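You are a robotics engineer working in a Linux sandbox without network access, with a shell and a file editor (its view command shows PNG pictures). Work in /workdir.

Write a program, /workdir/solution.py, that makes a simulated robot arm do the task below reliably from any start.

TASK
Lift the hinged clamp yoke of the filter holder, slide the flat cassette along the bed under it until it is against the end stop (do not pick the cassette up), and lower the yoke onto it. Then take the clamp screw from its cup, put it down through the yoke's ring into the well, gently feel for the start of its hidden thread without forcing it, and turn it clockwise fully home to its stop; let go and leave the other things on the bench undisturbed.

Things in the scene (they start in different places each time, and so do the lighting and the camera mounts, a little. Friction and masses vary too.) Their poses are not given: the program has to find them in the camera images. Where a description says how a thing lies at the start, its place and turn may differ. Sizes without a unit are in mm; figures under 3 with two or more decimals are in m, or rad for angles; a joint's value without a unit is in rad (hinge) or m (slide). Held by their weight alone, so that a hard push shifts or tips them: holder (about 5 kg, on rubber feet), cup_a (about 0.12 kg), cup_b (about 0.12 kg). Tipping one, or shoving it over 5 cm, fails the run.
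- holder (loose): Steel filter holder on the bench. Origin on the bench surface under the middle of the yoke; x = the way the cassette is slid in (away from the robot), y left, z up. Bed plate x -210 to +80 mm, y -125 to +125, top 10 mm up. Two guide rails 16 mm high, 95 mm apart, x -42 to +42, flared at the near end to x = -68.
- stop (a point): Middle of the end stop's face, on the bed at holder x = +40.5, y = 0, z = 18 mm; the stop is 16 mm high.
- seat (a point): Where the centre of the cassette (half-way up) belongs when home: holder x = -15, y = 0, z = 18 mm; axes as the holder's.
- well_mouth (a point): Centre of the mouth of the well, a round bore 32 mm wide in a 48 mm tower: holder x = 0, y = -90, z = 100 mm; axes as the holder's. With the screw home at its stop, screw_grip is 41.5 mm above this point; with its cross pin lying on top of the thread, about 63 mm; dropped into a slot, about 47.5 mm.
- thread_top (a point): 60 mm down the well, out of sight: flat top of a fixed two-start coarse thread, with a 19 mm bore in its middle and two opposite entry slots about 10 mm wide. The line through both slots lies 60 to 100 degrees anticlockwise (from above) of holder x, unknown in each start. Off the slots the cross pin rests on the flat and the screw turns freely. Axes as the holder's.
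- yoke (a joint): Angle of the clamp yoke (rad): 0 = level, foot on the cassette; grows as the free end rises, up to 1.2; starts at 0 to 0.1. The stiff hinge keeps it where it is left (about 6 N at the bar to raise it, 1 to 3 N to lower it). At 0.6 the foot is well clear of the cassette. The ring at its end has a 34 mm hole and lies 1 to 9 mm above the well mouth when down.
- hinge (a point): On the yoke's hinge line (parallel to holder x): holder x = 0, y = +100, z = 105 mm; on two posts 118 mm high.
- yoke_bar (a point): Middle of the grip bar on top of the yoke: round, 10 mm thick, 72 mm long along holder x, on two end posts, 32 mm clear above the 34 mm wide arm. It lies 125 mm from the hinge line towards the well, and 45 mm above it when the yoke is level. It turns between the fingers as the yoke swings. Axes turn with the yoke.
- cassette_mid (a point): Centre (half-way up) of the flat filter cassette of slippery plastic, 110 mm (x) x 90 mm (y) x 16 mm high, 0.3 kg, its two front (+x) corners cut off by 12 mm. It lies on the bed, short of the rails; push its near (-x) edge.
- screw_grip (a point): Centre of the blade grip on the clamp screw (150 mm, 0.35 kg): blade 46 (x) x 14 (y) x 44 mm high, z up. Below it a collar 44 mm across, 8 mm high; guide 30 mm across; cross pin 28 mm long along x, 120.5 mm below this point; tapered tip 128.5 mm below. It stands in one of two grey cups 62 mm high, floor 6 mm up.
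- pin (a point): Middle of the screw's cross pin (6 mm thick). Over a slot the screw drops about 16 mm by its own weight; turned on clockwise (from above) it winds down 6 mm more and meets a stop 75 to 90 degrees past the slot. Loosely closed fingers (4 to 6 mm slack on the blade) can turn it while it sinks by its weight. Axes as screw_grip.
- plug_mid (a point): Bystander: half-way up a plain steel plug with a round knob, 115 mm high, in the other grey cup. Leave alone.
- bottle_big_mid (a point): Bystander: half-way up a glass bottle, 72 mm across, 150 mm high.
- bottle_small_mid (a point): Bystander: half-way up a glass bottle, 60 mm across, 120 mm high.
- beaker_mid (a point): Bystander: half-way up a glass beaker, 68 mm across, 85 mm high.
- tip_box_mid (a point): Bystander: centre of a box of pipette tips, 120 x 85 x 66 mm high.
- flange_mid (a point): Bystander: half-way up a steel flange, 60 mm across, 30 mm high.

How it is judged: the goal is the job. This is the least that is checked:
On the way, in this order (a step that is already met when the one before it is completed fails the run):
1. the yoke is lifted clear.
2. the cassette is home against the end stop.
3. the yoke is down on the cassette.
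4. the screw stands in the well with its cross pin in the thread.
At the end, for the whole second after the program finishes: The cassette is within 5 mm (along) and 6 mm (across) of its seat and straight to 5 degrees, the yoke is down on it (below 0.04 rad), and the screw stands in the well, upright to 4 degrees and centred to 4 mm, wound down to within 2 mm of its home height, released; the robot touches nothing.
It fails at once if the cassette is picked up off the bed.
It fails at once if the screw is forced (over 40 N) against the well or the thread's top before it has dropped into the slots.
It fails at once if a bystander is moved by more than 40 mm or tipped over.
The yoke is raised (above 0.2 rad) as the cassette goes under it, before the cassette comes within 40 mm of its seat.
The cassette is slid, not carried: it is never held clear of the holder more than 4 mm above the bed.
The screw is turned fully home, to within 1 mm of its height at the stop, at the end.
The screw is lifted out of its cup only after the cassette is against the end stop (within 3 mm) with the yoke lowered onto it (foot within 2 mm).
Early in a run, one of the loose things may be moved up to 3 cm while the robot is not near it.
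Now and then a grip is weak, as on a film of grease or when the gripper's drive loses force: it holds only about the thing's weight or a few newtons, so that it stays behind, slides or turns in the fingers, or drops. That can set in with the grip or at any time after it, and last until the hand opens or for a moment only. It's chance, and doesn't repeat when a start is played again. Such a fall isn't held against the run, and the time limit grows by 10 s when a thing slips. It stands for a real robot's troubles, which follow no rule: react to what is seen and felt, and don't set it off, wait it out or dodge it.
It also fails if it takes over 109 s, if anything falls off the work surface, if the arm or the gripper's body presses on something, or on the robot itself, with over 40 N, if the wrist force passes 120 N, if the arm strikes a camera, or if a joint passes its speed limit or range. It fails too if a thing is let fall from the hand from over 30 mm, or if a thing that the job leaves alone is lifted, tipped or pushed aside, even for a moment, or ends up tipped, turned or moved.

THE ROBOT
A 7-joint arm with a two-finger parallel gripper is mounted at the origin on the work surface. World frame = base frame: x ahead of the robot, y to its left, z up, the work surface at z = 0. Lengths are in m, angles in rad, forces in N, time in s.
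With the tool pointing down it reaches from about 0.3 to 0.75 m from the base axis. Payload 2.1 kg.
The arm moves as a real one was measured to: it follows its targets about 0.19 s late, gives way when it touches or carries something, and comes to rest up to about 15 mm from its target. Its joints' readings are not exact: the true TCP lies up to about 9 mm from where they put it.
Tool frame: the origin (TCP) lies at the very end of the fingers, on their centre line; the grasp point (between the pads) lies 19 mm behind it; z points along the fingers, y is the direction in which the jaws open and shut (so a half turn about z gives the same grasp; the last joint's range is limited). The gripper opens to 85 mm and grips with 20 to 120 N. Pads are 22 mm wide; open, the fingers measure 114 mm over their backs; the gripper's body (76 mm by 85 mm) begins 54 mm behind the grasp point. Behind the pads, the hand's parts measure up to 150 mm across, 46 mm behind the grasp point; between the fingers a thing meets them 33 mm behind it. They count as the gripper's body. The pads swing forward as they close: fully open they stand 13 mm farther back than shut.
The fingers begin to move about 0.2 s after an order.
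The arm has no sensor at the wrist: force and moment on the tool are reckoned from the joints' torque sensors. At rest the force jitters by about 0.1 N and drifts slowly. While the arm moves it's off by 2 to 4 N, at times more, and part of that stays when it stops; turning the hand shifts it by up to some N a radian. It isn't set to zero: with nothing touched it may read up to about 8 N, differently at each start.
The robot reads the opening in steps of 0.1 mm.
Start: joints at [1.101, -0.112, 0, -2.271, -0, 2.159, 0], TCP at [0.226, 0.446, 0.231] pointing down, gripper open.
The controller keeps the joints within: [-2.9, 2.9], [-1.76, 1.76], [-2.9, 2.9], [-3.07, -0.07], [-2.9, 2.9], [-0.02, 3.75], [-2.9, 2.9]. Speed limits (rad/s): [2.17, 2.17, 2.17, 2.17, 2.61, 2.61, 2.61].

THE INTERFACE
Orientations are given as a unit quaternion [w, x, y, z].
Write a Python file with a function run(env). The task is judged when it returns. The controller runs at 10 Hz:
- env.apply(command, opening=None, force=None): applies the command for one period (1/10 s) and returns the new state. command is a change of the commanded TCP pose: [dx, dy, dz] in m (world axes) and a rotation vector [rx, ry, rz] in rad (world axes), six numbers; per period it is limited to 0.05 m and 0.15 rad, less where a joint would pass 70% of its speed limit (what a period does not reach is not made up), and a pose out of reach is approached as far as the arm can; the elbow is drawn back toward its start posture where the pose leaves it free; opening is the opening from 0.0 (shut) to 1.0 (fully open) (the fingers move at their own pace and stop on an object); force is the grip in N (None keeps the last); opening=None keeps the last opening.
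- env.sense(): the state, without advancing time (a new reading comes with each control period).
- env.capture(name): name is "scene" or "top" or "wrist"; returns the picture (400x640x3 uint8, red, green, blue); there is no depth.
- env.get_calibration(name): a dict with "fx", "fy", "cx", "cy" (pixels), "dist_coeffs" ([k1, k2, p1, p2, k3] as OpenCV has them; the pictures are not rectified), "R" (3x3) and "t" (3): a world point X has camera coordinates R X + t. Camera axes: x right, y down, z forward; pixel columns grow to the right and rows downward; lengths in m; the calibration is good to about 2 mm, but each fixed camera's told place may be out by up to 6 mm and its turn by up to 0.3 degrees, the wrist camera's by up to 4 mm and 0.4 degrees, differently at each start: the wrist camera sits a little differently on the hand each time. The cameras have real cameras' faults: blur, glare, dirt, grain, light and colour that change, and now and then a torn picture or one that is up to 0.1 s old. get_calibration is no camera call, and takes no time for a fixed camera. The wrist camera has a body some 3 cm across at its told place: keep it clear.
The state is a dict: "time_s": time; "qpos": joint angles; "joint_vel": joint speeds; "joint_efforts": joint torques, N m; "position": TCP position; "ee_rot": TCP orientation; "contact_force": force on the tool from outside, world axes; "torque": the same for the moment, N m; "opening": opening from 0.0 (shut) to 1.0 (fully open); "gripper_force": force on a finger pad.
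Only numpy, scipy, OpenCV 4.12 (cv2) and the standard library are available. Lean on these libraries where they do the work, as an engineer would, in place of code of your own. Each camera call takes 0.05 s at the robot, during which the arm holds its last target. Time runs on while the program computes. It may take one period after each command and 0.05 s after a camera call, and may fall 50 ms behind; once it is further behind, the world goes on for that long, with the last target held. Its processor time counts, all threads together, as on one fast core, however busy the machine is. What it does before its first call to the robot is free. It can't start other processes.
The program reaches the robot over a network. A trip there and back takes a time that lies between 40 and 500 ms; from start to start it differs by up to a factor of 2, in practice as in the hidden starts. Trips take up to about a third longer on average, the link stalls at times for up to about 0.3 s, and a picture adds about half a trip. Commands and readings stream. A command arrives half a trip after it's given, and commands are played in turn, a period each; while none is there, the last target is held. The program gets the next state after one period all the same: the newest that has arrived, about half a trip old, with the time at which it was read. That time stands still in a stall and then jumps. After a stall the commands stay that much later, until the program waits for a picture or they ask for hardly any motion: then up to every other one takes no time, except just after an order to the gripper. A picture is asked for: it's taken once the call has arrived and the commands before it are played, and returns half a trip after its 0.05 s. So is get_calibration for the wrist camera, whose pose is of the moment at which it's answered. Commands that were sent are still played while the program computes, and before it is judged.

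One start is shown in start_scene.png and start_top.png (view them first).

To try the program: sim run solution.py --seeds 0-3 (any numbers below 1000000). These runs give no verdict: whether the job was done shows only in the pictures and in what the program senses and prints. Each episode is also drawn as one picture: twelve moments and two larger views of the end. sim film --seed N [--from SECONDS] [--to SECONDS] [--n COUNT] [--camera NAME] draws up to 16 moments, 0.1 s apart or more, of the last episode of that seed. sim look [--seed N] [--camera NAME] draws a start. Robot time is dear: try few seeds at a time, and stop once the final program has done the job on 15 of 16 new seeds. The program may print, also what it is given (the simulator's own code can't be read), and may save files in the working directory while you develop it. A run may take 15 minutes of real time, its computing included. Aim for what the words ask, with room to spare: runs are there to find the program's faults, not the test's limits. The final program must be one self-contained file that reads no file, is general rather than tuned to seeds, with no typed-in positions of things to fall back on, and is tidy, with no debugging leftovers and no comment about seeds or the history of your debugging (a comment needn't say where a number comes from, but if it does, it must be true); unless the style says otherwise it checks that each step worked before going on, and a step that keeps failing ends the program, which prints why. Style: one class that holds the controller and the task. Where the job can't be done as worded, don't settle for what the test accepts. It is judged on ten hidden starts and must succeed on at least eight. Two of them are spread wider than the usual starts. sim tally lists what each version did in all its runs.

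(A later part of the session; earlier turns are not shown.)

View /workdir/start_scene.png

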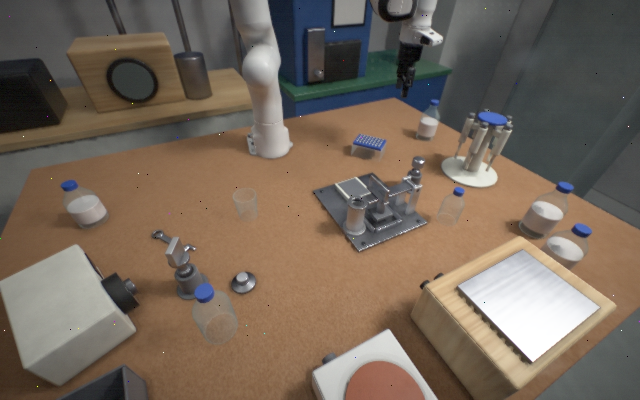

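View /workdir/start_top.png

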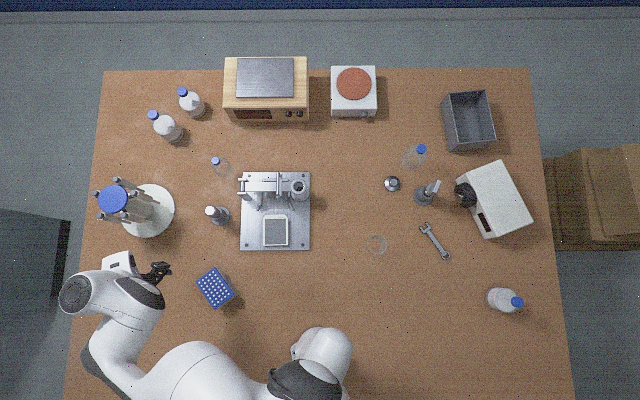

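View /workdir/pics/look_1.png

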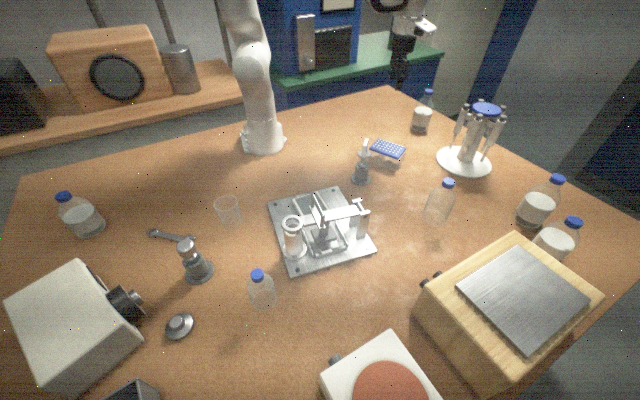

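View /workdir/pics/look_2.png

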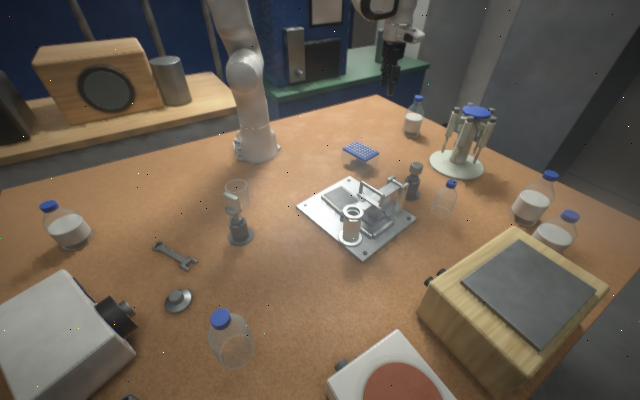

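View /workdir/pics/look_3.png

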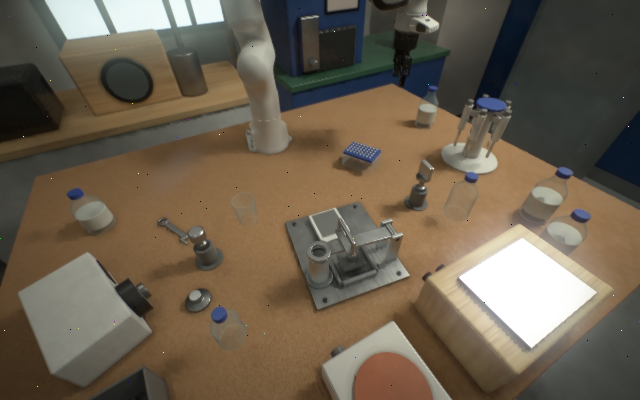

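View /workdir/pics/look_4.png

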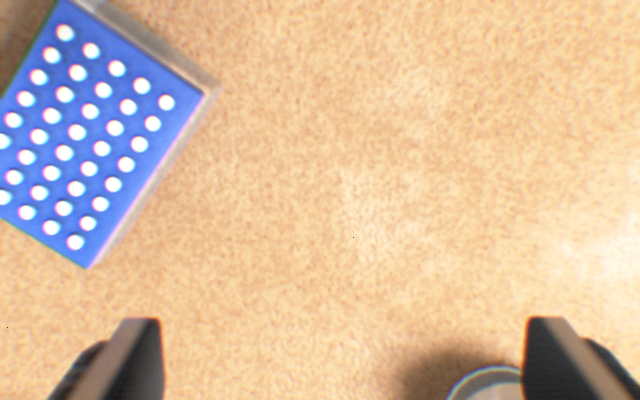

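```bash
cd /workdir; cat > dev/probe0.py <<'E'
import numpy as np, cv2, pickle, time, os
def run(env):
    d={}
    s=env.sense(); print(s)
    for n in ('top','scene','wrist'):
        d[n]=env.capture(n); d[n+'_cal']=env.get_calibration(n); print(n,d[n+'_cal'], env.sense()['time_s'])
    d['top2']=env.capture('top'); d['scene2']=env.capture('scene')
    d['s']=env.sense()
    k=len([f for f in os.listdir('/workdir/dev') if f.startswith('p0_')])
    pickle.dump(d,open('/workdir/dev/p0_%d_%d.pkl'%(k,os.getpid()),'wb'))
E
time sim run dev/probe0.py --seeds 0; ls dev pics
```

```text
seed 0: ran (2.71 s)
  peaks (forces smoothed over 0.04 s; joint_speed as a share of its limit): {'wrist_N': 0.04, 'joint_speed': 0.0}
  printed:
    {'time_s': 0.0, 'qpos': array([ 1.10094246e+00, -1.12458166e-01, -6.98875896e-06, -2.27002504e+00,
           -1.40411519e-07,  2.15934799e+00,  5.18800927e-05]), 'joint_vel': array([-0.0018468 , -0.00082067, -0.00145348,  0.00020401,  0.00070927,
            0.00239247,  0.0004612 ]), 'joint_efforts': array([  0.54539124, -27.11246325,   0.4381802 ,  22.60699797,
             0.78804251,   1.93989843,  -0.10346263]), 'position': array([0.22659108, 0.44622931, 0.23210876]), 'ee_rot': array([-4.66145017e-04,  8.52293147e-01,  5.23063665e-01,  7.58822198e-04]), 'contact_force': array([ 1.99102586,  2.03042752, -3.28637708]), 'torque': array([ 0.23651219, -0.46737537, -0.14735031]), 'gripper_force': 0.0, 'opening': 1.0005386416861828}
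    top {'fx': 341.71111111111117, 'fy': 341.71111111111117, 'cx': 319.5, 'cy': 199.5, 'dist_coeffs': array([0., 0., 0., 0., 0.]), 'R': array([[-0.00728905, -0.999972  ,  0.00169316],
           [-0.98145777,  0.00682975, -0.19155679],
           [ 0.19153986, -0.00305803, -0.98148007]]), 't': array([-0.02958542,  0.50625614,  1.162654  ])} 0.1833
    scene {'fx': 276.77777777777777, 'fy': 276.77777777777777, 'cx': 319.5, 'cy': 199.5, 'dist_coeffs': array([0.0016, 0.    , 0.    , 0.    , 0.    ]), 'R': array([[ 0.4966369 ,  0.86795119,  0.0035396 ],
           [ 0.60444244, -0.34292622, -0.71906255],
           [-0.62289737,  0.35925248, -0.69493635]]), 't': array([-0.22268924, -0.21708566,  1.15411193])} 0.4417
    wrist {'fx': 606.6, 'fy': 606.6, 'cx': 328.2, 'cy': 203.1, 'dist_coeffs': array([0.0331, 0.    , 0.    , 0.    , 0.    ]), 'R': array([[-8.91606338e-01,  4.52811372e-01,  1.15541226e-05],
           [ 4.33666455e-01,  8.53901778e-01,  2.87724102e-01],
           [ 1.30274879e-01,  2.56541643e-01, -9.57713340e-01]]), 't': array([ 0.00065456, -0.51686794,  0.23660172])} 0.85
1 run
dev:
a.png
b.png
p0_0_1150.pkl
probe0.py

pics:
look_1.png
look_2.png
look_3.png
look_4.png

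real	0m6.046s
user	0m0.015s
sys	0m0.011s
```

```bash
cd /workdir; cat > dev/t1.py <<'E'
import pickle,glob,numpy as np,cv2
from scipy.spatial.transform import Rotation as Ro
np.set_printoptions(precision=4,suppress=True)
d=pickle.load(open(glob.glob('dev/p0_*')[0],'rb'))
s=d['s'];Rt=Ro.from_quat(s['ee_rot'],scalar_first=True).as_matrix();p=s['position']
print(Rt)
for n in('top','scene','wrist'):
    c=d[n+'_cal'];print(n,-c['R'].T@c['t'])
c=d['wrist_cal'];C=-c['R'].T@c['t']
print(Rt.T@(C-p));print(Rt.T@c['R'].T)
cv2.imwrite('dev/a.png',np.vstack([d['top'],d['top2']])[...,::-1])
E
python3 dev/t1.py; which python3; python3 -c "import mujoco" ; python3 -c "import matplotlib"
```

View /workdir/dev/a.png

```text
[[ 0.4529  0.8916  0.0008]
 [ 0.8916 -0.4529  0.0016]
 [ 0.0018 -0.     -1.    ]]
top [ 0.274  -0.0295  1.2381]
scene [ 0.9607 -0.2958  0.6467]
wrist [0.1939 0.3804 0.3753]
[-0.0733  0.0006 -0.1433]
[[-0.0001  0.9582  0.286 ]
 [-1.     -0.0001 -0.    ]
 [ 0.     -0.286   0.9582]]
/bin/python3
Traceback (most recent call last):
  File "<string>", line 1, in <module>
    import matplotlib
ModuleNotFoundError: No module named 'matplotlib'
```

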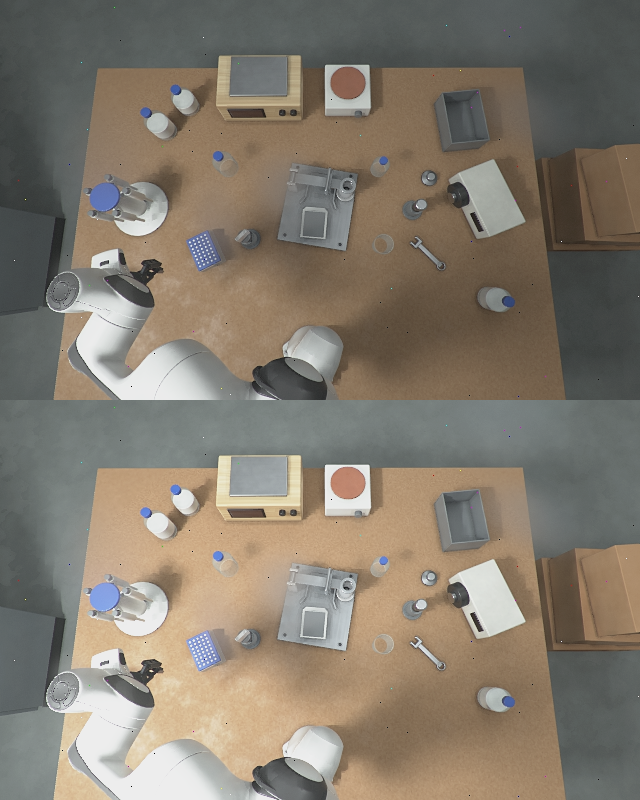

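```bash
cd /workdir; sed -i 's/print(s)/pass/; s/; print(n,d.*$//' dev/probe0.py; sim run dev/probe0.py --seeds 1-11 | grep seed; ls -tr dev; cat > dev/t2.py <<'E'
import pickle,glob,numpy as np,cv2,os
fs=sorted(glob.glob('dev/p0_*'),key=os.path.getmtime)
D=[pickle.load(open(f,'rb')) for f in fs]
T=[cv2.resize(d['top'][120:300,150:490],None,fx=1.7,fy=1.7,interpolation=cv2.INTER_CUBIC) for d in D]
cv2.imwrite('dev/a.png',np.vstack([np.hstack(T[i:i+3]) for i in range(0,12,3)])[...,::-1])
T=[cv2.resize(d['scene'][120:340,140:500],None,fx=1.6,fy=1.6,interpolation=cv2.INTER_CUBIC) for d in D]
cv2.imwrite('dev/b.png',np.vstack([np.hstack(T[i:i+3]) for i in range(0,12,3)])[...,::-1])
from scipy.spatial.transform import Rotation as Ro
np.set_printoptions(precision=4,suppress=True,linewidth=200)
for d in D:
    s=d['s'];Rt=Ro.from_quat(s['ee_rot'],scalar_first=True).as_matrix();p=s['position']
    c=d['wrist_cal'];C=-c['R'].T@c['t']
    print(round(s['time_s'],2),Rt.T@(C-p),Ro.from_matrix(Rt.T@c['R'].T).as_rotvec(),c['fx'],c['cx'],c['cy'],c['dist_coeffs'][0],p,[-d[n+'_cal']['R'].T@d[n+'_cal']['t'] for n in ('top','scene')])
T=[d['wrist'][200:] for d in D]
cv2.imwrite('dev/c.png',np.vstack([np.hstack(T[i:i+2]) for i in range(0,12,2)])[...,::-1])
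E
python3 dev/t2.py
```

View /workdir/dev/a.png

View /workdir/dev/b.png

View /workdir/dev/c.png

```text
seed 1: ran (3.4 s)
seed 2: ran (3.12 s)
seed 3: ran (2.76 s)
seed 4: ran (3.33 s)
seed 5: ran (3.53 s)
seed 6: ran (2.99 s)
seed 7: ran (2.85 s)
seed 8: ran (2.7 s)
seed 9: ran (3.43 s)
seed 10: ran (2.86 s)
seed 11: ran (2.63 s)
b.png
p0_0_1150.pkl
t1.py
a.png
probe0.py
p0_1_1462.pkl
p0_2_1460.pkl
p0_3_1463.pkl
p0_4_1465.pkl
p0_5_2487.pkl
p0_6_2484.pkl
p0_7_2481.pkl
p0_8_2490.pkl
p0_9_3507.pkl
p0_10_3504.pkl
p0_11_3501.pkl
1.35 [-0.0733  0.0006 -0.1433] [-0.2276  0.2276 -1.5588] 606.6 328.2 203.1 0.0331 [0.2266 0.4462 0.2321] [array([ 0.274 , -0.0295,  1.2381]), array([ 0.9607, -0.2958,  0.6467])]
1.73 [-0.0733  0.0007 -0.1433] [-0.2276  0.2276 -1.5587] 606.6 328.2 203.1 0.0331 [0.2266 0.4462 0.2321] [array([ 0.2679, -0.002 ,  1.2645]), array([ 0.98  , -0.2896,  0.6325])]
1.98 [-0.0733  0.0006 -0.1433] [-0.2276  0.2276 -1.5588] 606.6 328.2 203.1 0.0331 [0.2266 0.4462 0.2321] [array([ 0.2565, -0.0189,  1.2592]), array([ 0.9635, -0.3172,  0.6083])]
1.39 [-0.0733  0.0007 -0.1433] [-0.2276  0.2276 -1.5588] 606.6 328.2 203.1 0.0331 [0.2266 0.4463 0.2321] [array([ 0.2809, -0.0188,  1.2654]), array([ 0.9792, -0.3051,  0.6338])]
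1.95 [-0.0733  0.0007 -0.1433] [-0.2275  0.2276 -1.5588] 606.6 328.2 203.1 0.0331 [0.2266 0.4463 0.2321] [array([ 0.2575, -0.032 ,  1.2626]), array([ 0.9768, -0.28  ,  0.6334])]
1.49 [-0.0733  0.0007 -0.1433] [-0.2276  0.2276 -1.5588] 606.6 328.2 203.1 0.0331 [0.2266 0.4463 0.2321] [array([ 0.2532, -0.0283,  1.2432]), array([ 0.955 , -0.313 ,  0.6077])]
1.62 [-0.0733  0.0007 -0.1433] [-0.2277  0.2277 -1.5587] 606.6 328.2 203.1 0.0331 [0.2266 0.4462 0.2321] [array([ 0.2936, -0.0331,  1.2527]), array([ 0.9624, -0.3016,  0.6393])]
2.08 [-0.0733  0.0007 -0.1433] [-0.2276  0.2277 -1.5588] 606.6 328.2 203.1 0.0331 [0.2266 0.4462 0.2321] [array([ 0.2664, -0.0071,  1.2503]), array([ 0.967 , -0.308 ,  0.6326])]
1.34 [-0.0733  0.0007 -0.1434] [-0.2277  0.2277 -1.5587] 606.6 328.2 203.1 0.0331 [0.2266 0.4462 0.2321] [array([ 0.2884, -0.0105,  1.2551]), array([ 0.994 , -0.2966,  0.6074])]
1.25 [-0.0733  0.0007 -0.1433] [-0.2276  0.2277 -1.5587] 606.6 328.2 203.1 0.0331 [0.2266 0.4462 0.2321] [array([ 0.2634, -0.0271,  1.2698]), array([ 0.9554, -0.2794,  0.6318])]
1.49 [-0.0733  0.0007 -0.1433] [-0.2276  0.2276 -1.5587] 606.6 328.2 203.1 0.0331 [0.2266 0.4462 0.2321] [array([ 0.2933, -0.0286,  1.2695]), array([ 0.9639, -0.2909,  0.6308])]
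2.02 [-0.0733  0.0007 -0.1433] [-0.2277  0.2277 -1.5588] 606.6 328.2 203.1 0.0331 [0.2266 0.4462 0.2321] [array([ 0.2668, -0.0196,  1.2639]), array([ 0.9683, -0.2888,  0.6194])]
```

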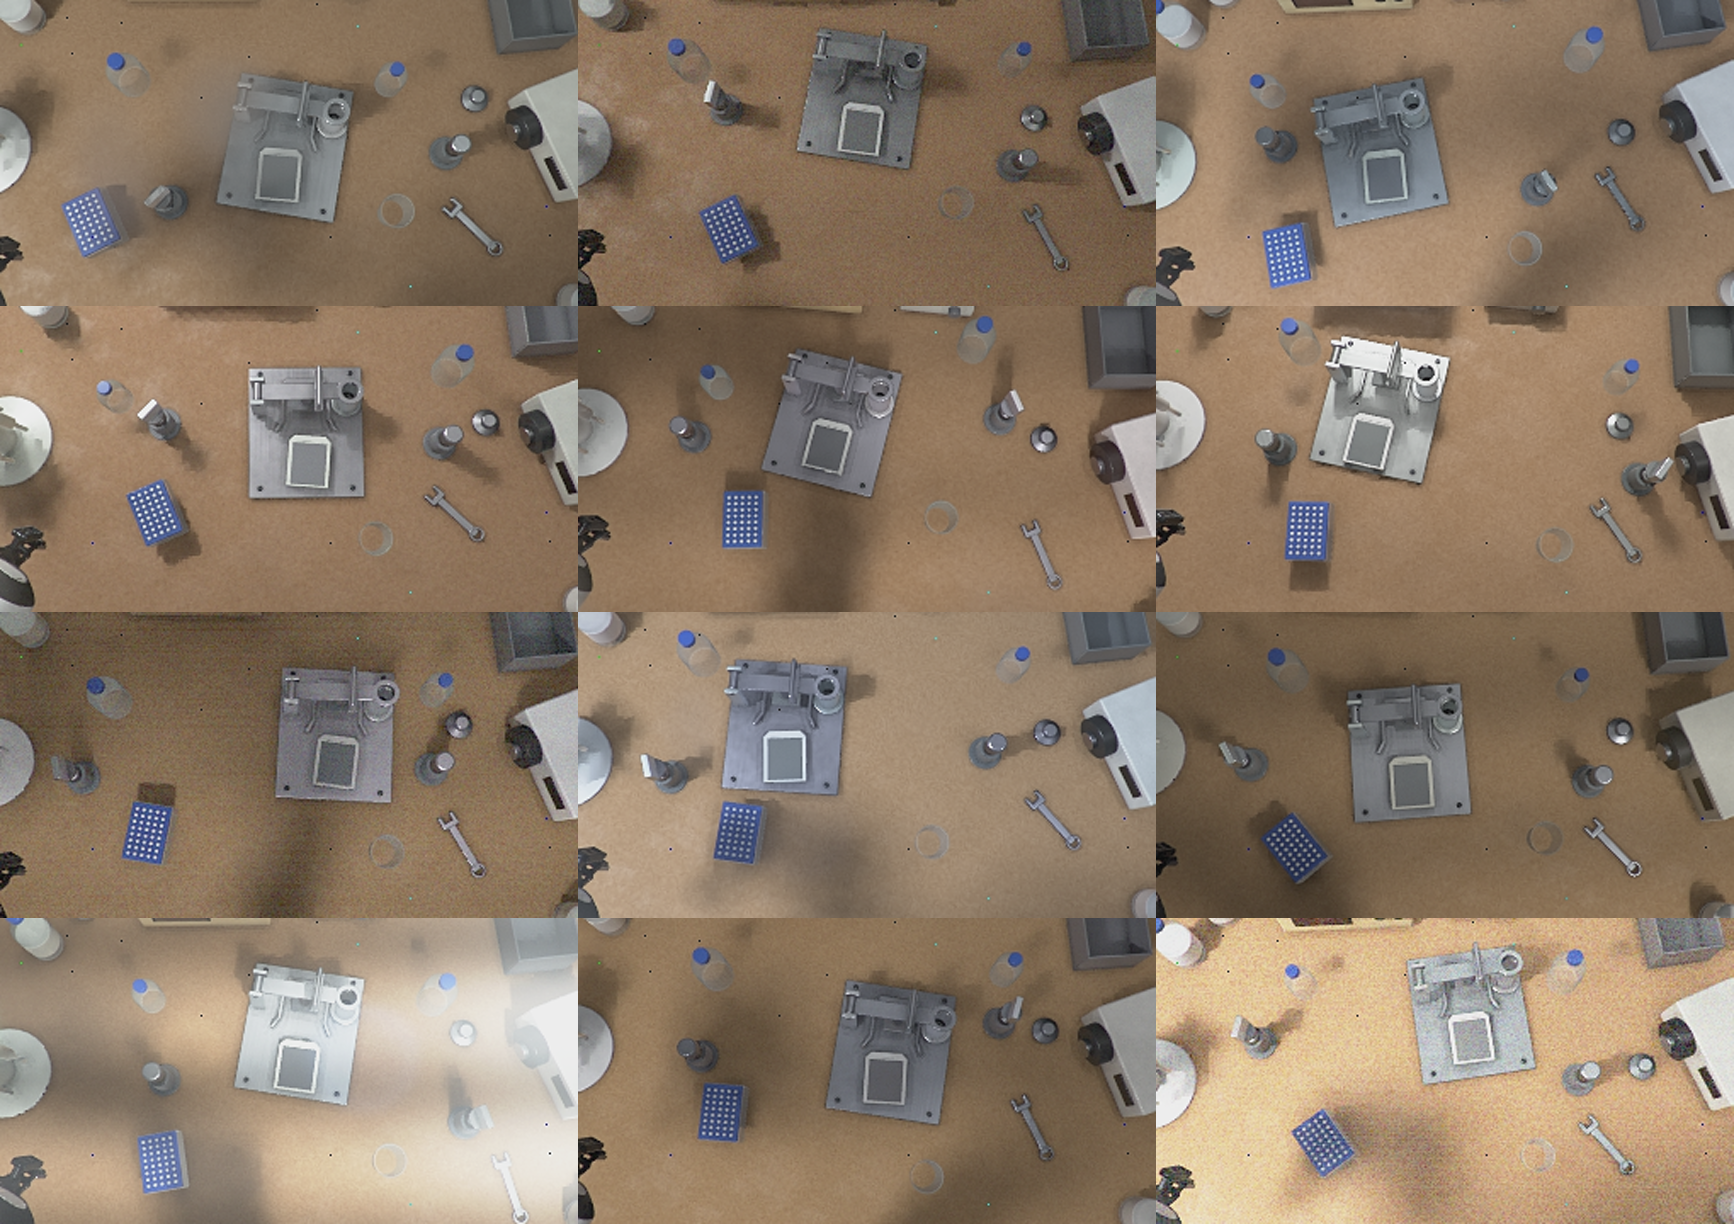

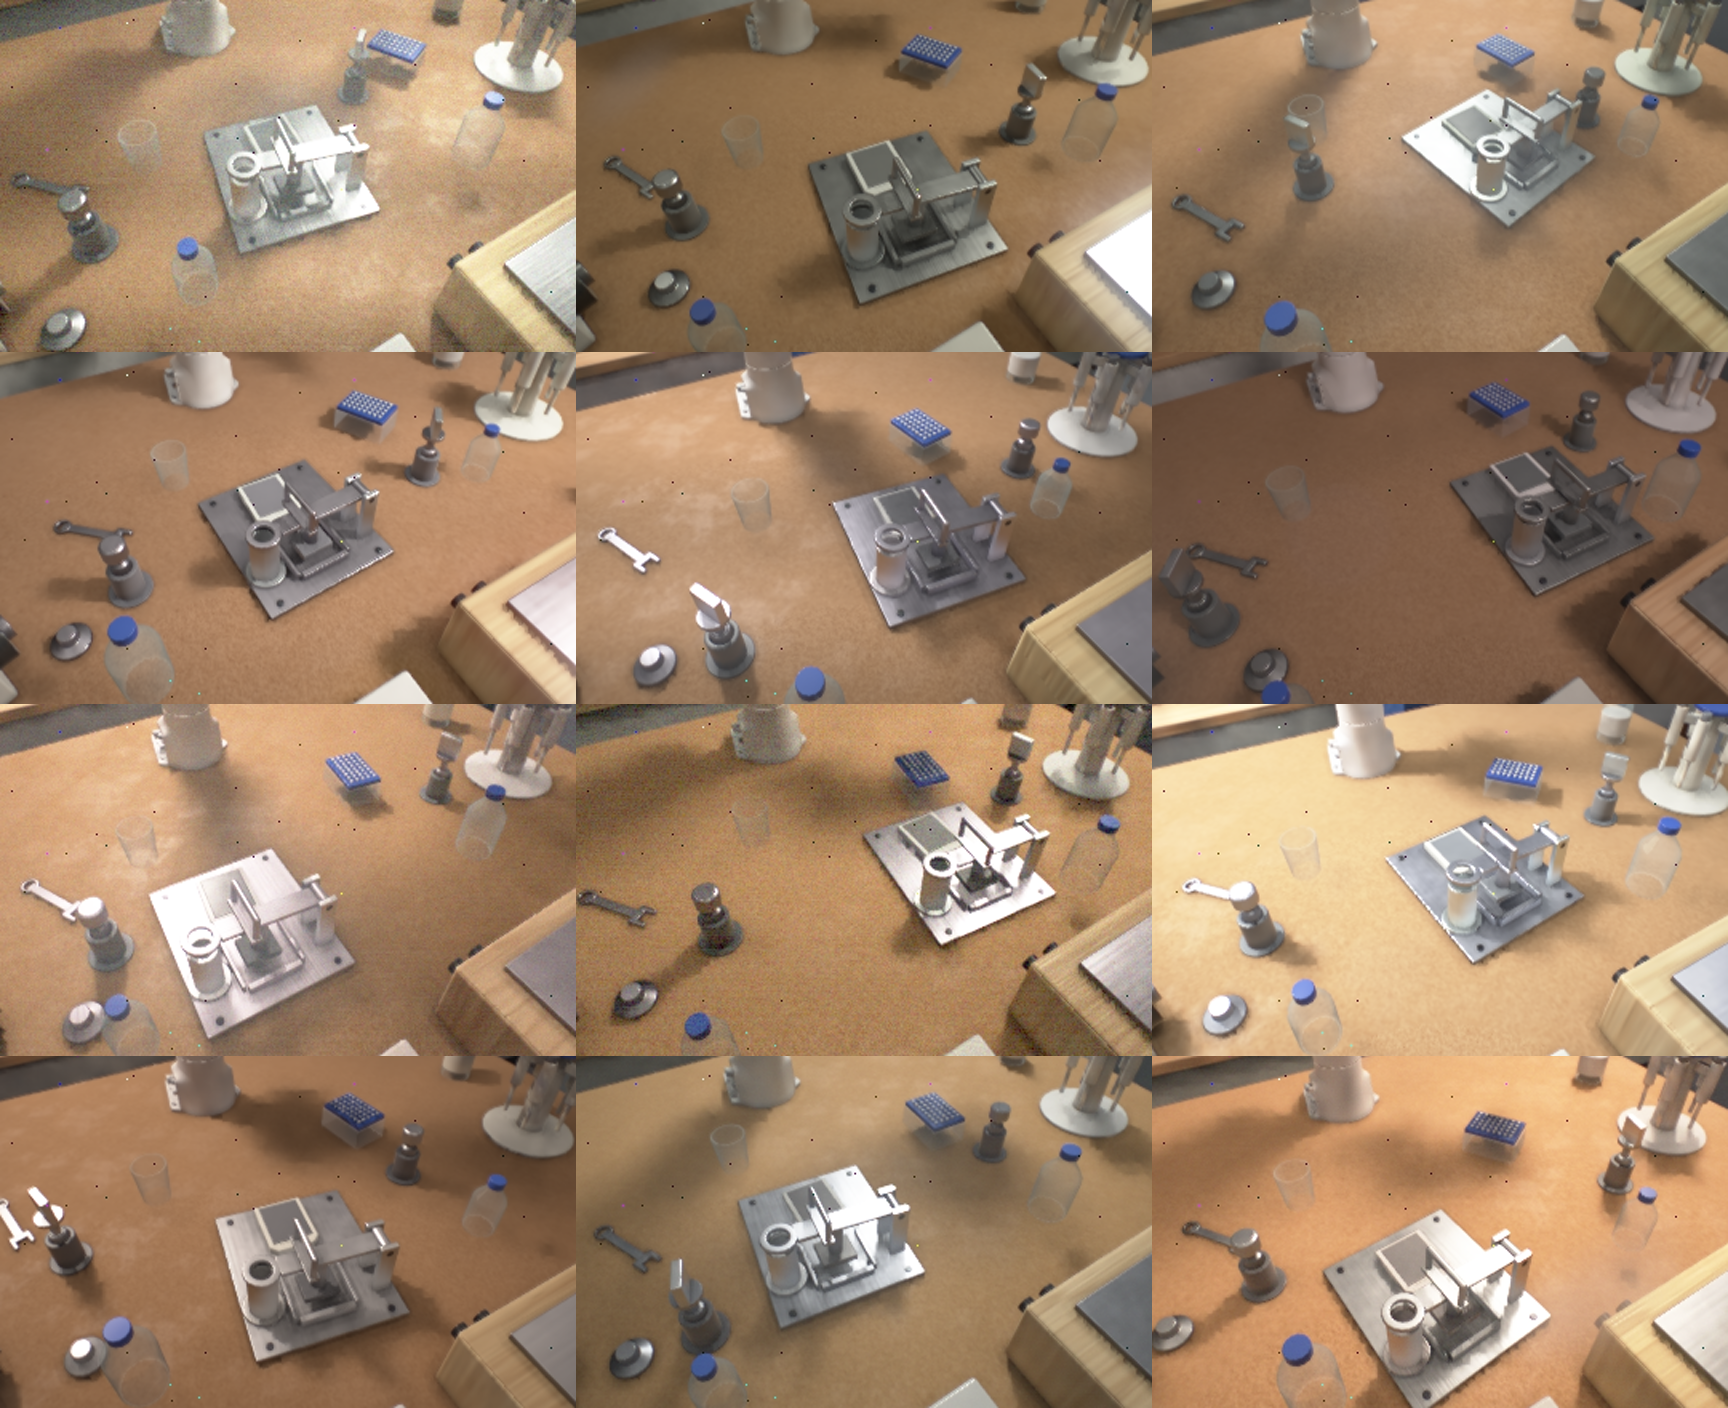

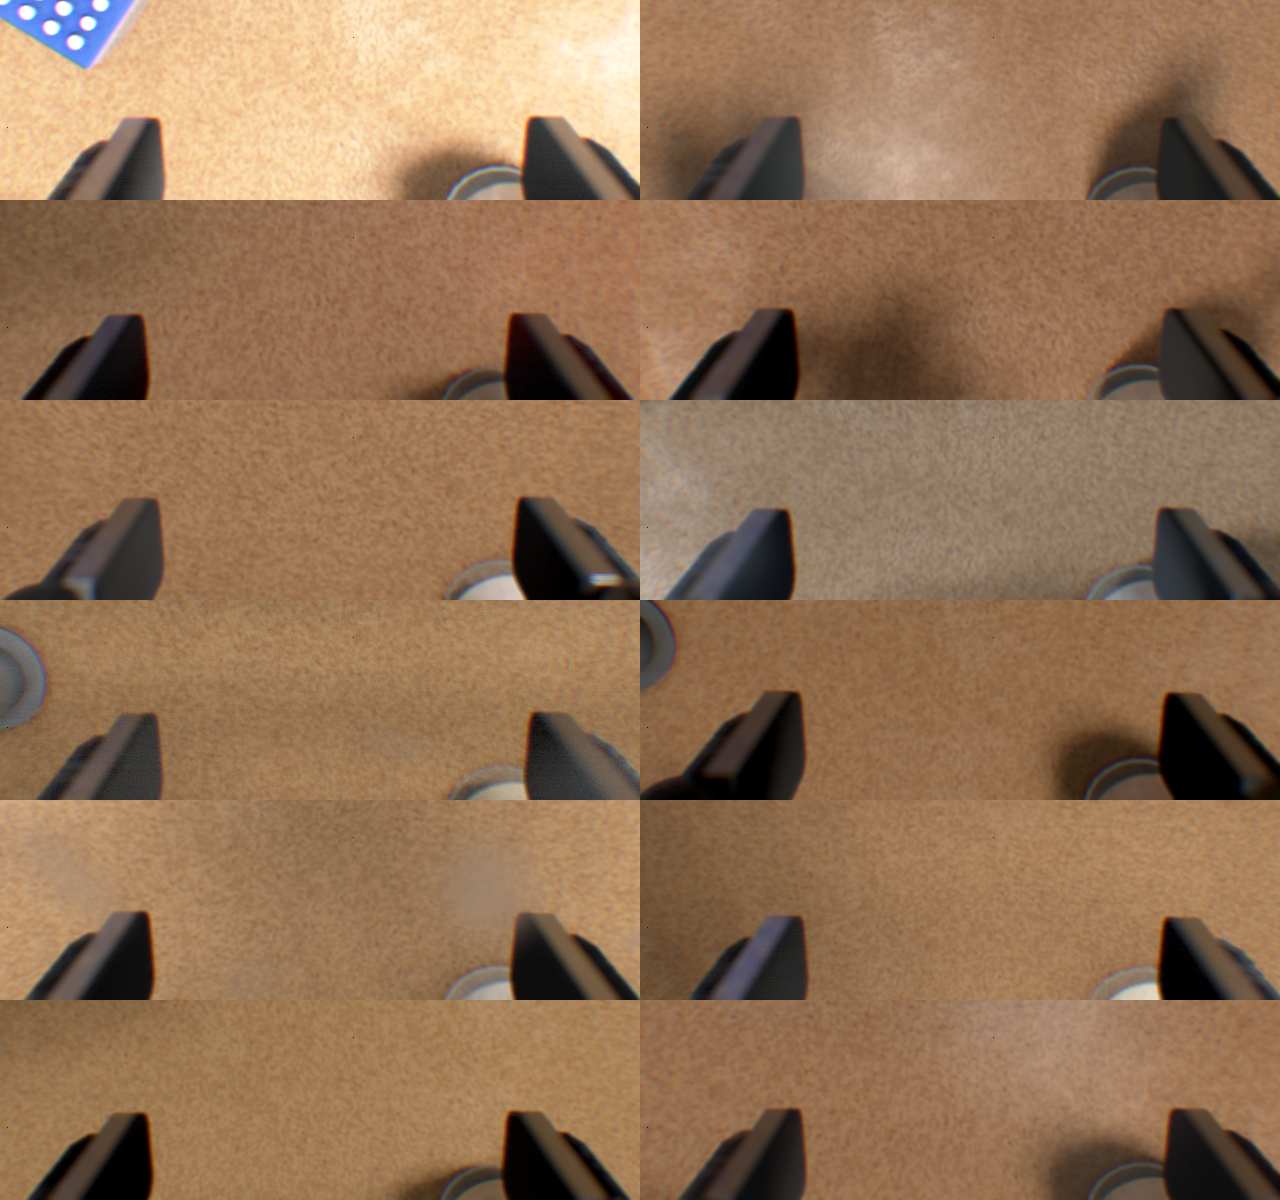

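```bash
cd /workdir; cat > dev/coarse.py <<'E'
import numpy as np, cv2
from scipy.spatial.transform import Rotation as Ro
def project(cal,X):
    P=np.asarray(X)@cal['R'].T+cal['t']
    xy=P[...,:2]/P[...,2:]
    xy=xy*(1+cal['dist_coeffs'][0]*(xy**2).sum(-1,keepdims=True))
    return xy*[cal['fx'],cal['fy']]+[cal['cx'],cal['cy']]
def greyness(img):
    f=cv2.GaussianBlur(cv2.medianBlur(img,3).astype(np.float32),(0,0),0.7)
    c=(f[...,0]-f[...,2])/(f.sum(2)+20)
    small=cv2.resize(c,None,fx=1/8,fy=1/8,interpolation=cv2.INTER_AREA)
    k=cv2.getStructuringElement(cv2.MORPH_ELLIPSE,(13,13))
    bench=cv2.GaussianBlur(cv2.morphologyEx(small,cv2.MORPH_CLOSE,k),(0,0),1.0)
    bench=np.maximum(cv2.resize(bench,c.shape[::-1]),0.03)
    return np.clip((0.85-c/bench)/0.55,0,1)
RES=0.004
GX,GY=np.meshgrid(np.arange(0.1,0.9,RES),np.arange(-0.62,0.62,RES),indexing='ij')
def rectify(m,cal,z):
    uv=project(cal,np.stack([GX,GY,np.full_like(GX,z)],-1)).astype(np.float32)
    return cv2.remap(m,uv[...,0],uv[...,1],cv2.INTER_LINEAR)
def find_holder(g,cal):
    m=rectify(g,cal,0.01)
    a=np.arange(-55,56)*RES;X,Y=np.meshgrid(a,a,indexing='ij');best=(-1,)
    for yaw in np.radians(np.arange(-44,45,2)):
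        u=X*np.cos(yaw)+Y*np.sin(yaw);v=-X*np.sin(yaw)+Y*np.cos(yaw)
        d=np.maximum(abs(u)-.145,abs(v)-.125)
        i=(d<0)&(d>-.03);o=(d>0)&(d<.02);c=d<-.03
        k=(.7*i/i.sum()+.3*c/c.sum()-o/o.sum()).astype(np.float32)
        s=cv2.filter2D(m,-1,k,borderType=cv2.BORDER_CONSTANT)
        s[(GX<.28)|(GX>.7)|(abs(GY)>.35)]=-1
        j=np.unravel_index(s.argmax(),s.shape)
        if s[j]>best[0]:best=(s[j],GX[j]+.065*np.cos(yaw),GY[j]+.065*np.sin(yaw),yaw)
    return best
def disc(r):
    a=np.arange(-15,16)*RES;d=np.hypot(*np.meshgrid(a,a))
    k=np.clip((r-d)/RES+.5,0,1).astype(np.float32);return k/k.sum()
def find_cups(gs,cals,holder):
    col=0;tall=0;lo=None
    for g,cal in zip(gs,cals):
        s=0
        L=[(0.004,.030),(0.03,.022),(0.06,.022),(0.085,.012),(0.108,.018)]
        for z,r in L: s=s+cv2.filter2D(rectify(g,cal,z),-1,disc(r))/len(L)
        ring=(disc(.056)>0)&~(disc(.040)>0)
        out=cv2.filter2D(rectify(g,cal,0.004),-1,(ring/ring.sum()).astype(np.float32))
        s=s-.6*out
        lo=s if lo is None else np.minimum(lo,s)
        col=col+s
        tall=tall+cv2.filter2D(rectify(g,cal,.148),-1,disc(.012))
    s=col/4+lo/2
    x,y,yaw=holder
    u=(GX-x)*np.cos(yaw)+(GY-y)*np.sin(yaw)+.065;v=-(GX-x)*np.sin(yaw)+(GY-y)*np.cos(yaw)
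    s[(abs(u)<.17)&(abs(v)<.15)]=-1
    r=np.hypot(GX,GY);s[(r<.3)|(r>.78)]=-1
    out=[]
    for _ in range(4):
        j=np.unravel_index(s.argmax(),s.shape);out.append((GX[j],GY[j],s[j],tall[j]))
        s[np.hypot(GX-GX[j],GY-GY[j])<.07]=-1
    return np.array(out)
if __name__=='__main__':
    import pickle,glob,os,time
    np.set_printoptions(precision=3,suppress=True,linewidth=200)
    T=[]
    for f in sorted(glob.glob('dev/p0_*'),key=os.path.getmtime):
        d=pickle.load(open(f,'rb'));t=time.time()
        gs=[greyness(d[n]) for n in('top','scene')];cals=[d[n+'_cal'] for n in('top','scene')]
        h=find_holder(gs[0],cals[0]);c=find_cups(gs,cals,h[1:])
        print(np.array(h),c.ravel(),round(time.time()-t,2))
        im=cv2.cvtColor((gs[0]*255).astype(np.uint8),cv2.COLOR_GRAY2BGR)
        P=np.array([[-.21,-.125,.01],[.08,-.125,.01],[.08,.125,.01],[-.21,.125,.01]])@Ro.from_euler('z',h[3]).as_matrix().T+[h[1],h[2],0]
        cv2.polylines(im,[project(cals[0],P).round().astype(np.int32)],True,(0,0,255))
        for i,k in enumerate(c): cv2.circle(im,tuple(project(cals[0],[k[0],k[1],0]).round().astype(int)),11,(0,255,0) if i<2 else (255,0,0))
        T.append(cv2.resize(im[100:320,100:540],None,fx=1.3,fy=1.3))
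    cv2.imwrite('dev/a.png',np.vstack([np.hstack(T[i:i+3]) for i in range(0,12,3)]))
E
python3 dev/coarse.py
```

View /workdir/dev/a.png

```text
[ 0.801  0.556 -0.039 -0.175] [ 0.156 -0.62   0.875  1.962  0.368  0.216  0.85   1.79   0.472 -0.372  0.786  1.812  0.388 -0.62   0.712  0.943] 0.2
[ 0.897  0.672 -0.033 -0.14 ] [ 0.16  -0.62   0.815  1.401  0.46  -0.352  0.74   1.097  0.4   -0.62   0.714  1.     0.568 -0.532  0.658  1.918] 0.19
[0.877 0.548 0.139 0.175] [ 0.396 -0.224  0.812  1.169  0.16  -0.62   0.742  1.199  0.392 -0.62   0.675  1.     0.508  0.336  0.675  0.9  ] 0.19
[ 0.896  0.581 -0.044  0.   ] [ 0.16  -0.62   0.88   1.637  0.488 -0.332  0.801  1.265  0.532  0.268  0.741  1.643  0.392 -0.62   0.738  1.   ] 0.19
[ 0.892  0.62   0.059 -0.14 ] [ 0.6   -0.304  0.838  1.776  0.152 -0.62   0.779  1.829  0.488  0.368  0.768  0.838  0.388 -0.62   0.723  1.   ] 0.19
[ 0.854  0.637  0.133 -0.105] [ 0.48  -0.428  0.88   1.775  0.456  0.352  0.841  0.466  0.156 -0.62   0.838  1.864  0.32   0.228  0.64   1.   ] 0.19
[ 0.87   0.613 -0.138 -0.035] [ 0.476 -0.34   0.833  1.074  0.448  0.412  0.746  1.576  0.392 -0.62   0.732  1.     0.364  0.236  0.728  1.   ] 0.19
[ 0.861  0.621  0.143 -0.07 ] [ 0.156 -0.62   0.786  1.676  0.392 -0.62   0.733  1.     0.484 -0.292  0.688  0.929  0.352  0.208  0.673  1.   ] 0.2
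[0.914 0.565 0.043 0.105] [ 0.472  0.368  0.802  1.896  0.168 -0.62   0.714  1.813  0.448 -0.356  0.686  0.838  0.4   -0.62   0.651  1.   ] 0.2
[ 0.796  0.62  -0.047 -0.175] [ 0.456  0.26   0.698  0.983  0.16  -0.62   0.681  1.899  0.364 -0.392  0.668  1.46   0.32   0.236  0.656  0.998] 0.2
[ 0.916  0.56  -0.101 -0.14 ] [ 0.476  0.328  0.801  0.743  0.56  -0.324  0.746  1.836  0.156 -0.62   0.739  1.424  0.388  0.244  0.738  1.   ] 0.21
[ 0.877  0.677 -0.077  0.105] [ 0.16  -0.62   0.731  1.63   0.452 -0.312  0.662  1.162  0.352  0.204  0.576  1.     0.548  0.552  0.561  0.739] 0.2
```

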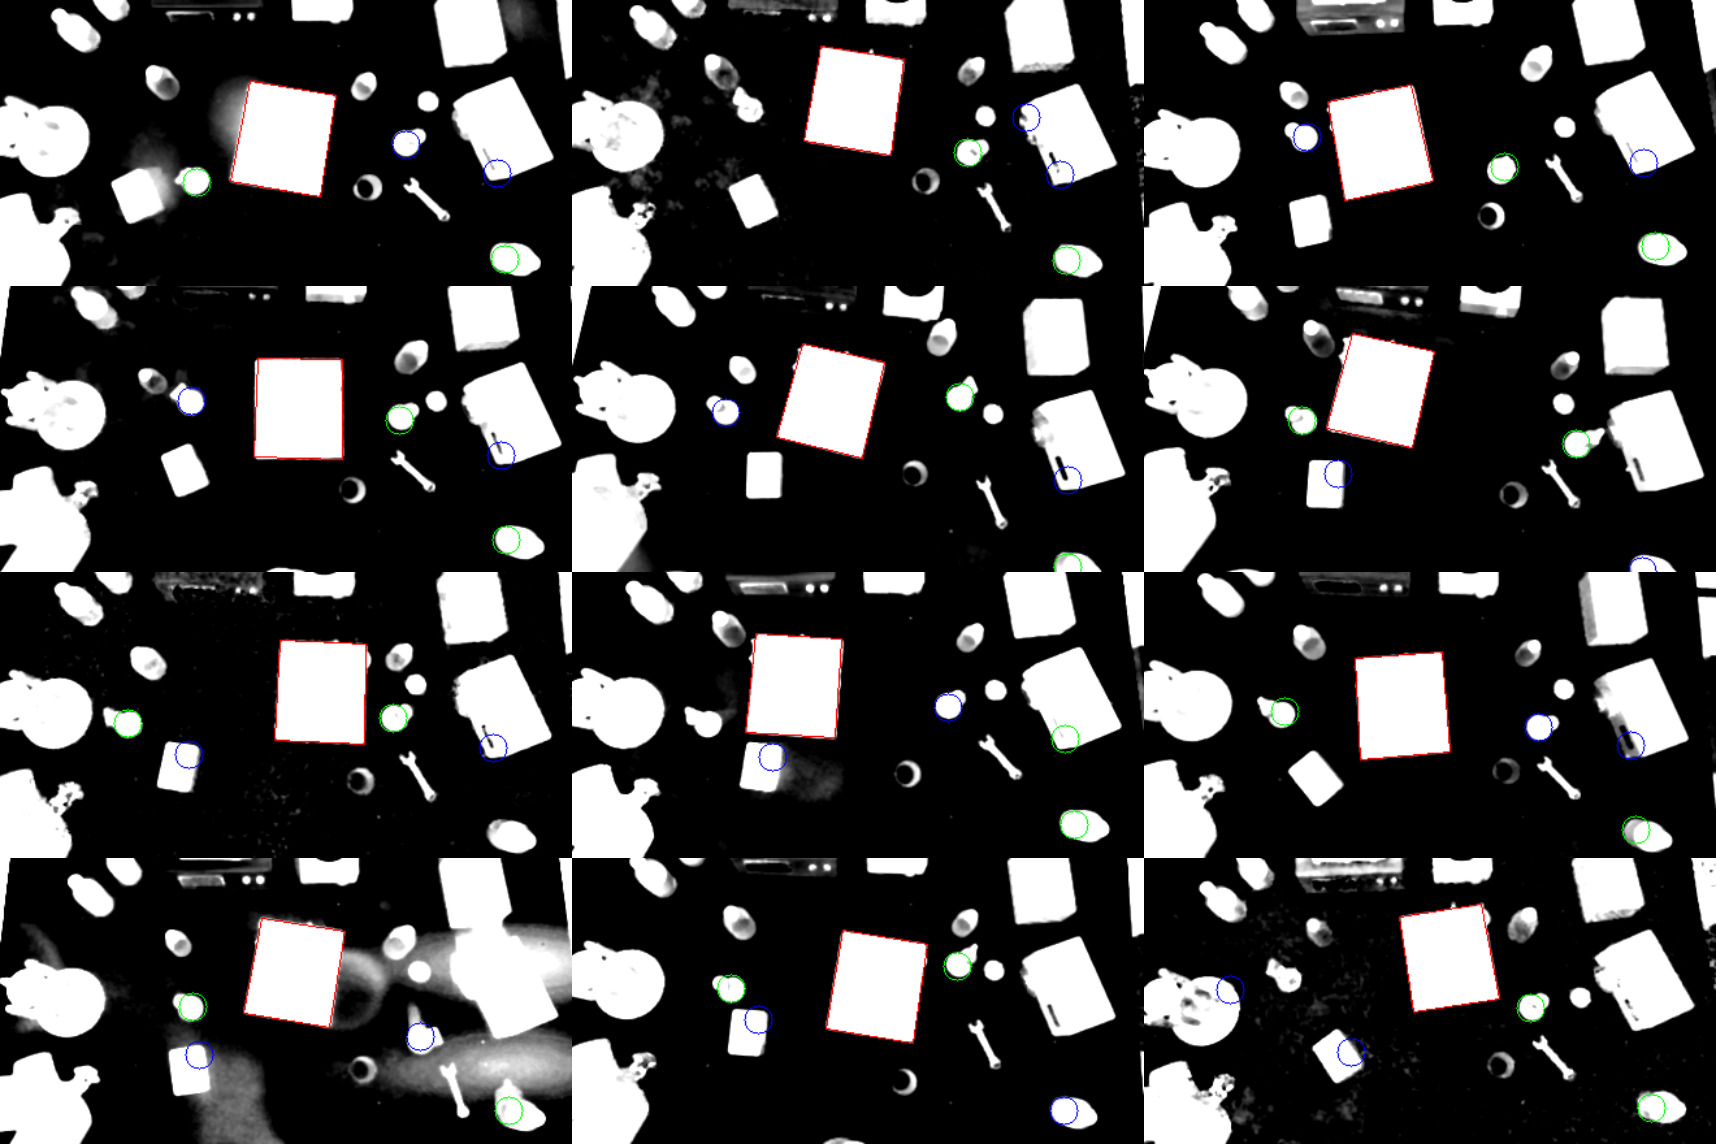

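```bash
cd /workdir; mkdir -p dev/logs; cat dev/coarse.py | sed '/^if __name__/,$d' > dev/probe1.py; cat >> dev/probe1.py <<'E'
import pickle,os
def down(yaw,pitch=0): return Ro.from_euler('z',yaw)*Ro.from_euler('y',np.pi+pitch)*Ro.from_euler('z',np.pi)*Ro.identity()
class B:
    def __init__(s,env):
        s.env=env;s.s=env.sense();s.p=s.s['position'].copy();s.R=Ro.from_quat(s.s['ee_rot'],scalar_first=True);s.log=[];s.pics=[]
    def step(s,p,R,**k):
        s.s=s.env.apply(np.r_[p-s.p,(R*s.R.inv()).as_rotvec()],**k);s.p=p.copy();s.R=R
        s.log.append((s.p,s.R.as_quat(),s.s))
    def move(s,p,R,v=.3,w=1.):
        p=np.array(p);p0,R0=s.p,s.R;r=(R*R0.inv()).as_rotvec()
        n=max(2,int(np.ceil(15*max(np.linalg.norm(p-p0)/v,np.linalg.norm(r)/w))))
        for i in range(1,n+1):
            u=i/n;u=u*u*(3-2*u);s.step(p0+u*(p-p0),Ro.from_rotvec(u*r)*R0)
    def hold(s,n,**k):
        for _ in range(n):s.step(s.p,s.R,**k)
    def pic(s,tag,n='wrist'):
        im=s.env.capture(n);st=s.env.sense();s.pics.append(dict(tag=tag,cam=n,im=im,s=st,cal=s.env.get_calibration(n),i=len(s.log)));return s.pics[-1]
def run(env):
    b=B(env)
    P=[b.pic('start',n) for n in('top','scene','wrist')]
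    gs=[greyness(p['im']) for p in P[:2]];cals=[p['cal'] for p in P[:2]]
    _,x,y,yaw=find_holder(gs[0],cals[0]);c=find_cups(gs,cals,(x,y,yaw))
    c=c[abs(c[:,1])<.5];c=c[:2];c=c[c[:,3].argmax()];print(x,y,yaw,c)
    H=lambda a,bb,z:Ro.from_euler('z',yaw).apply([a,bb,z])+[x,y,0]
    b.move(b.p+[0,0,.06],b.R)
    for tag,p,R in [('h0',H(-.1,0,.30),down(yaw)),('h1',H(-.02,-.025,.22),down(yaw)),('h2',H(0,-.09,.25),down(yaw+1.57)),('h3',H(-.14,0,.17),down(yaw)),('h4',H(-.12,0,.24),down(yaw,-.35)),
        ('s0',[c[0]-.03,c[1],.27],down(0)),('s1',[c[0]-.02,c[1],.2],down(0)),('s2',[c[0],c[1]-.02,.22],down(1.3)),('s3',[c[0]-.10,c[1],.21],down(0,-.5))]:
        b.move(p,R);b.hold(10);b.pic(tag)
    for d in [(.002,0,0)]*3+[(-.002,0,0)]*4+[(0,.002,0)]*3+[(0,0,.002)]*3:
        b.step(b.p+d,b.R);b.hold(5)
    b.hold(15,opening=.165);b.pic('c14');b.hold(8,opening=0);b.pic('c0')
    pickle.dump(dict(log=b.log,pics=b.pics,h=(x,y,yaw),c=c),open('/workdir/dev/logs/p1_%.3f.pkl'%x,'wb'))
E
python3 -c "
import sys;sys.path.insert(0,'dev')
from probe1 import *
print(down(0).as_matrix().round(2),down(0,-.35).as_matrix().round(2))"; sim run dev/probe1.py --seeds 0,3; ls dev/logs pics
```

```text
[[ 1.  0.  0.]
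 [ 0. -1.  0.]
 [ 0.  0. -1.]] [[ 0.94  0.    0.34]
 [ 0.   -1.   -0.  ]
 [ 0.34  0.   -0.94]]
seed 0: ran (42.08 s, 0.23 s of it while the program computed)
  peaks (forces smoothed over 0.04 s; joint_speed as a share of its limit): {'wrist_N': 1.75, 'joint_speed': 0.41}
  printed:
    0.5560125039457938 -0.03928713154834994 -0.17453292519943295 [ 0.472      -0.372       0.7862767   1.81249976]
seed 3: ran (41.9 s, 0.24 s of it while the program computed)
  peaks (forces smoothed over 0.04 s; joint_speed as a share of its limit): {'wrist_N': 1.86, 'joint_speed': 0.59}
  printed:
    0.5810000000000004 -0.043999999999999484 0.0 [0.532      0.268      0.74111986 1.64264107]
seed 0 drawn, picture: /workdir/pics/film_14_0.png
seed 3 drawn, picture: /workdir/pics/film_14_3.png
2 run
dev/logs:
p1_0.556.pkl
p1_0.581.pkl

pics:
film_14_0.png
film_14_3.png
look_1.png
look_2.png
look_3.png
look_4.png
```

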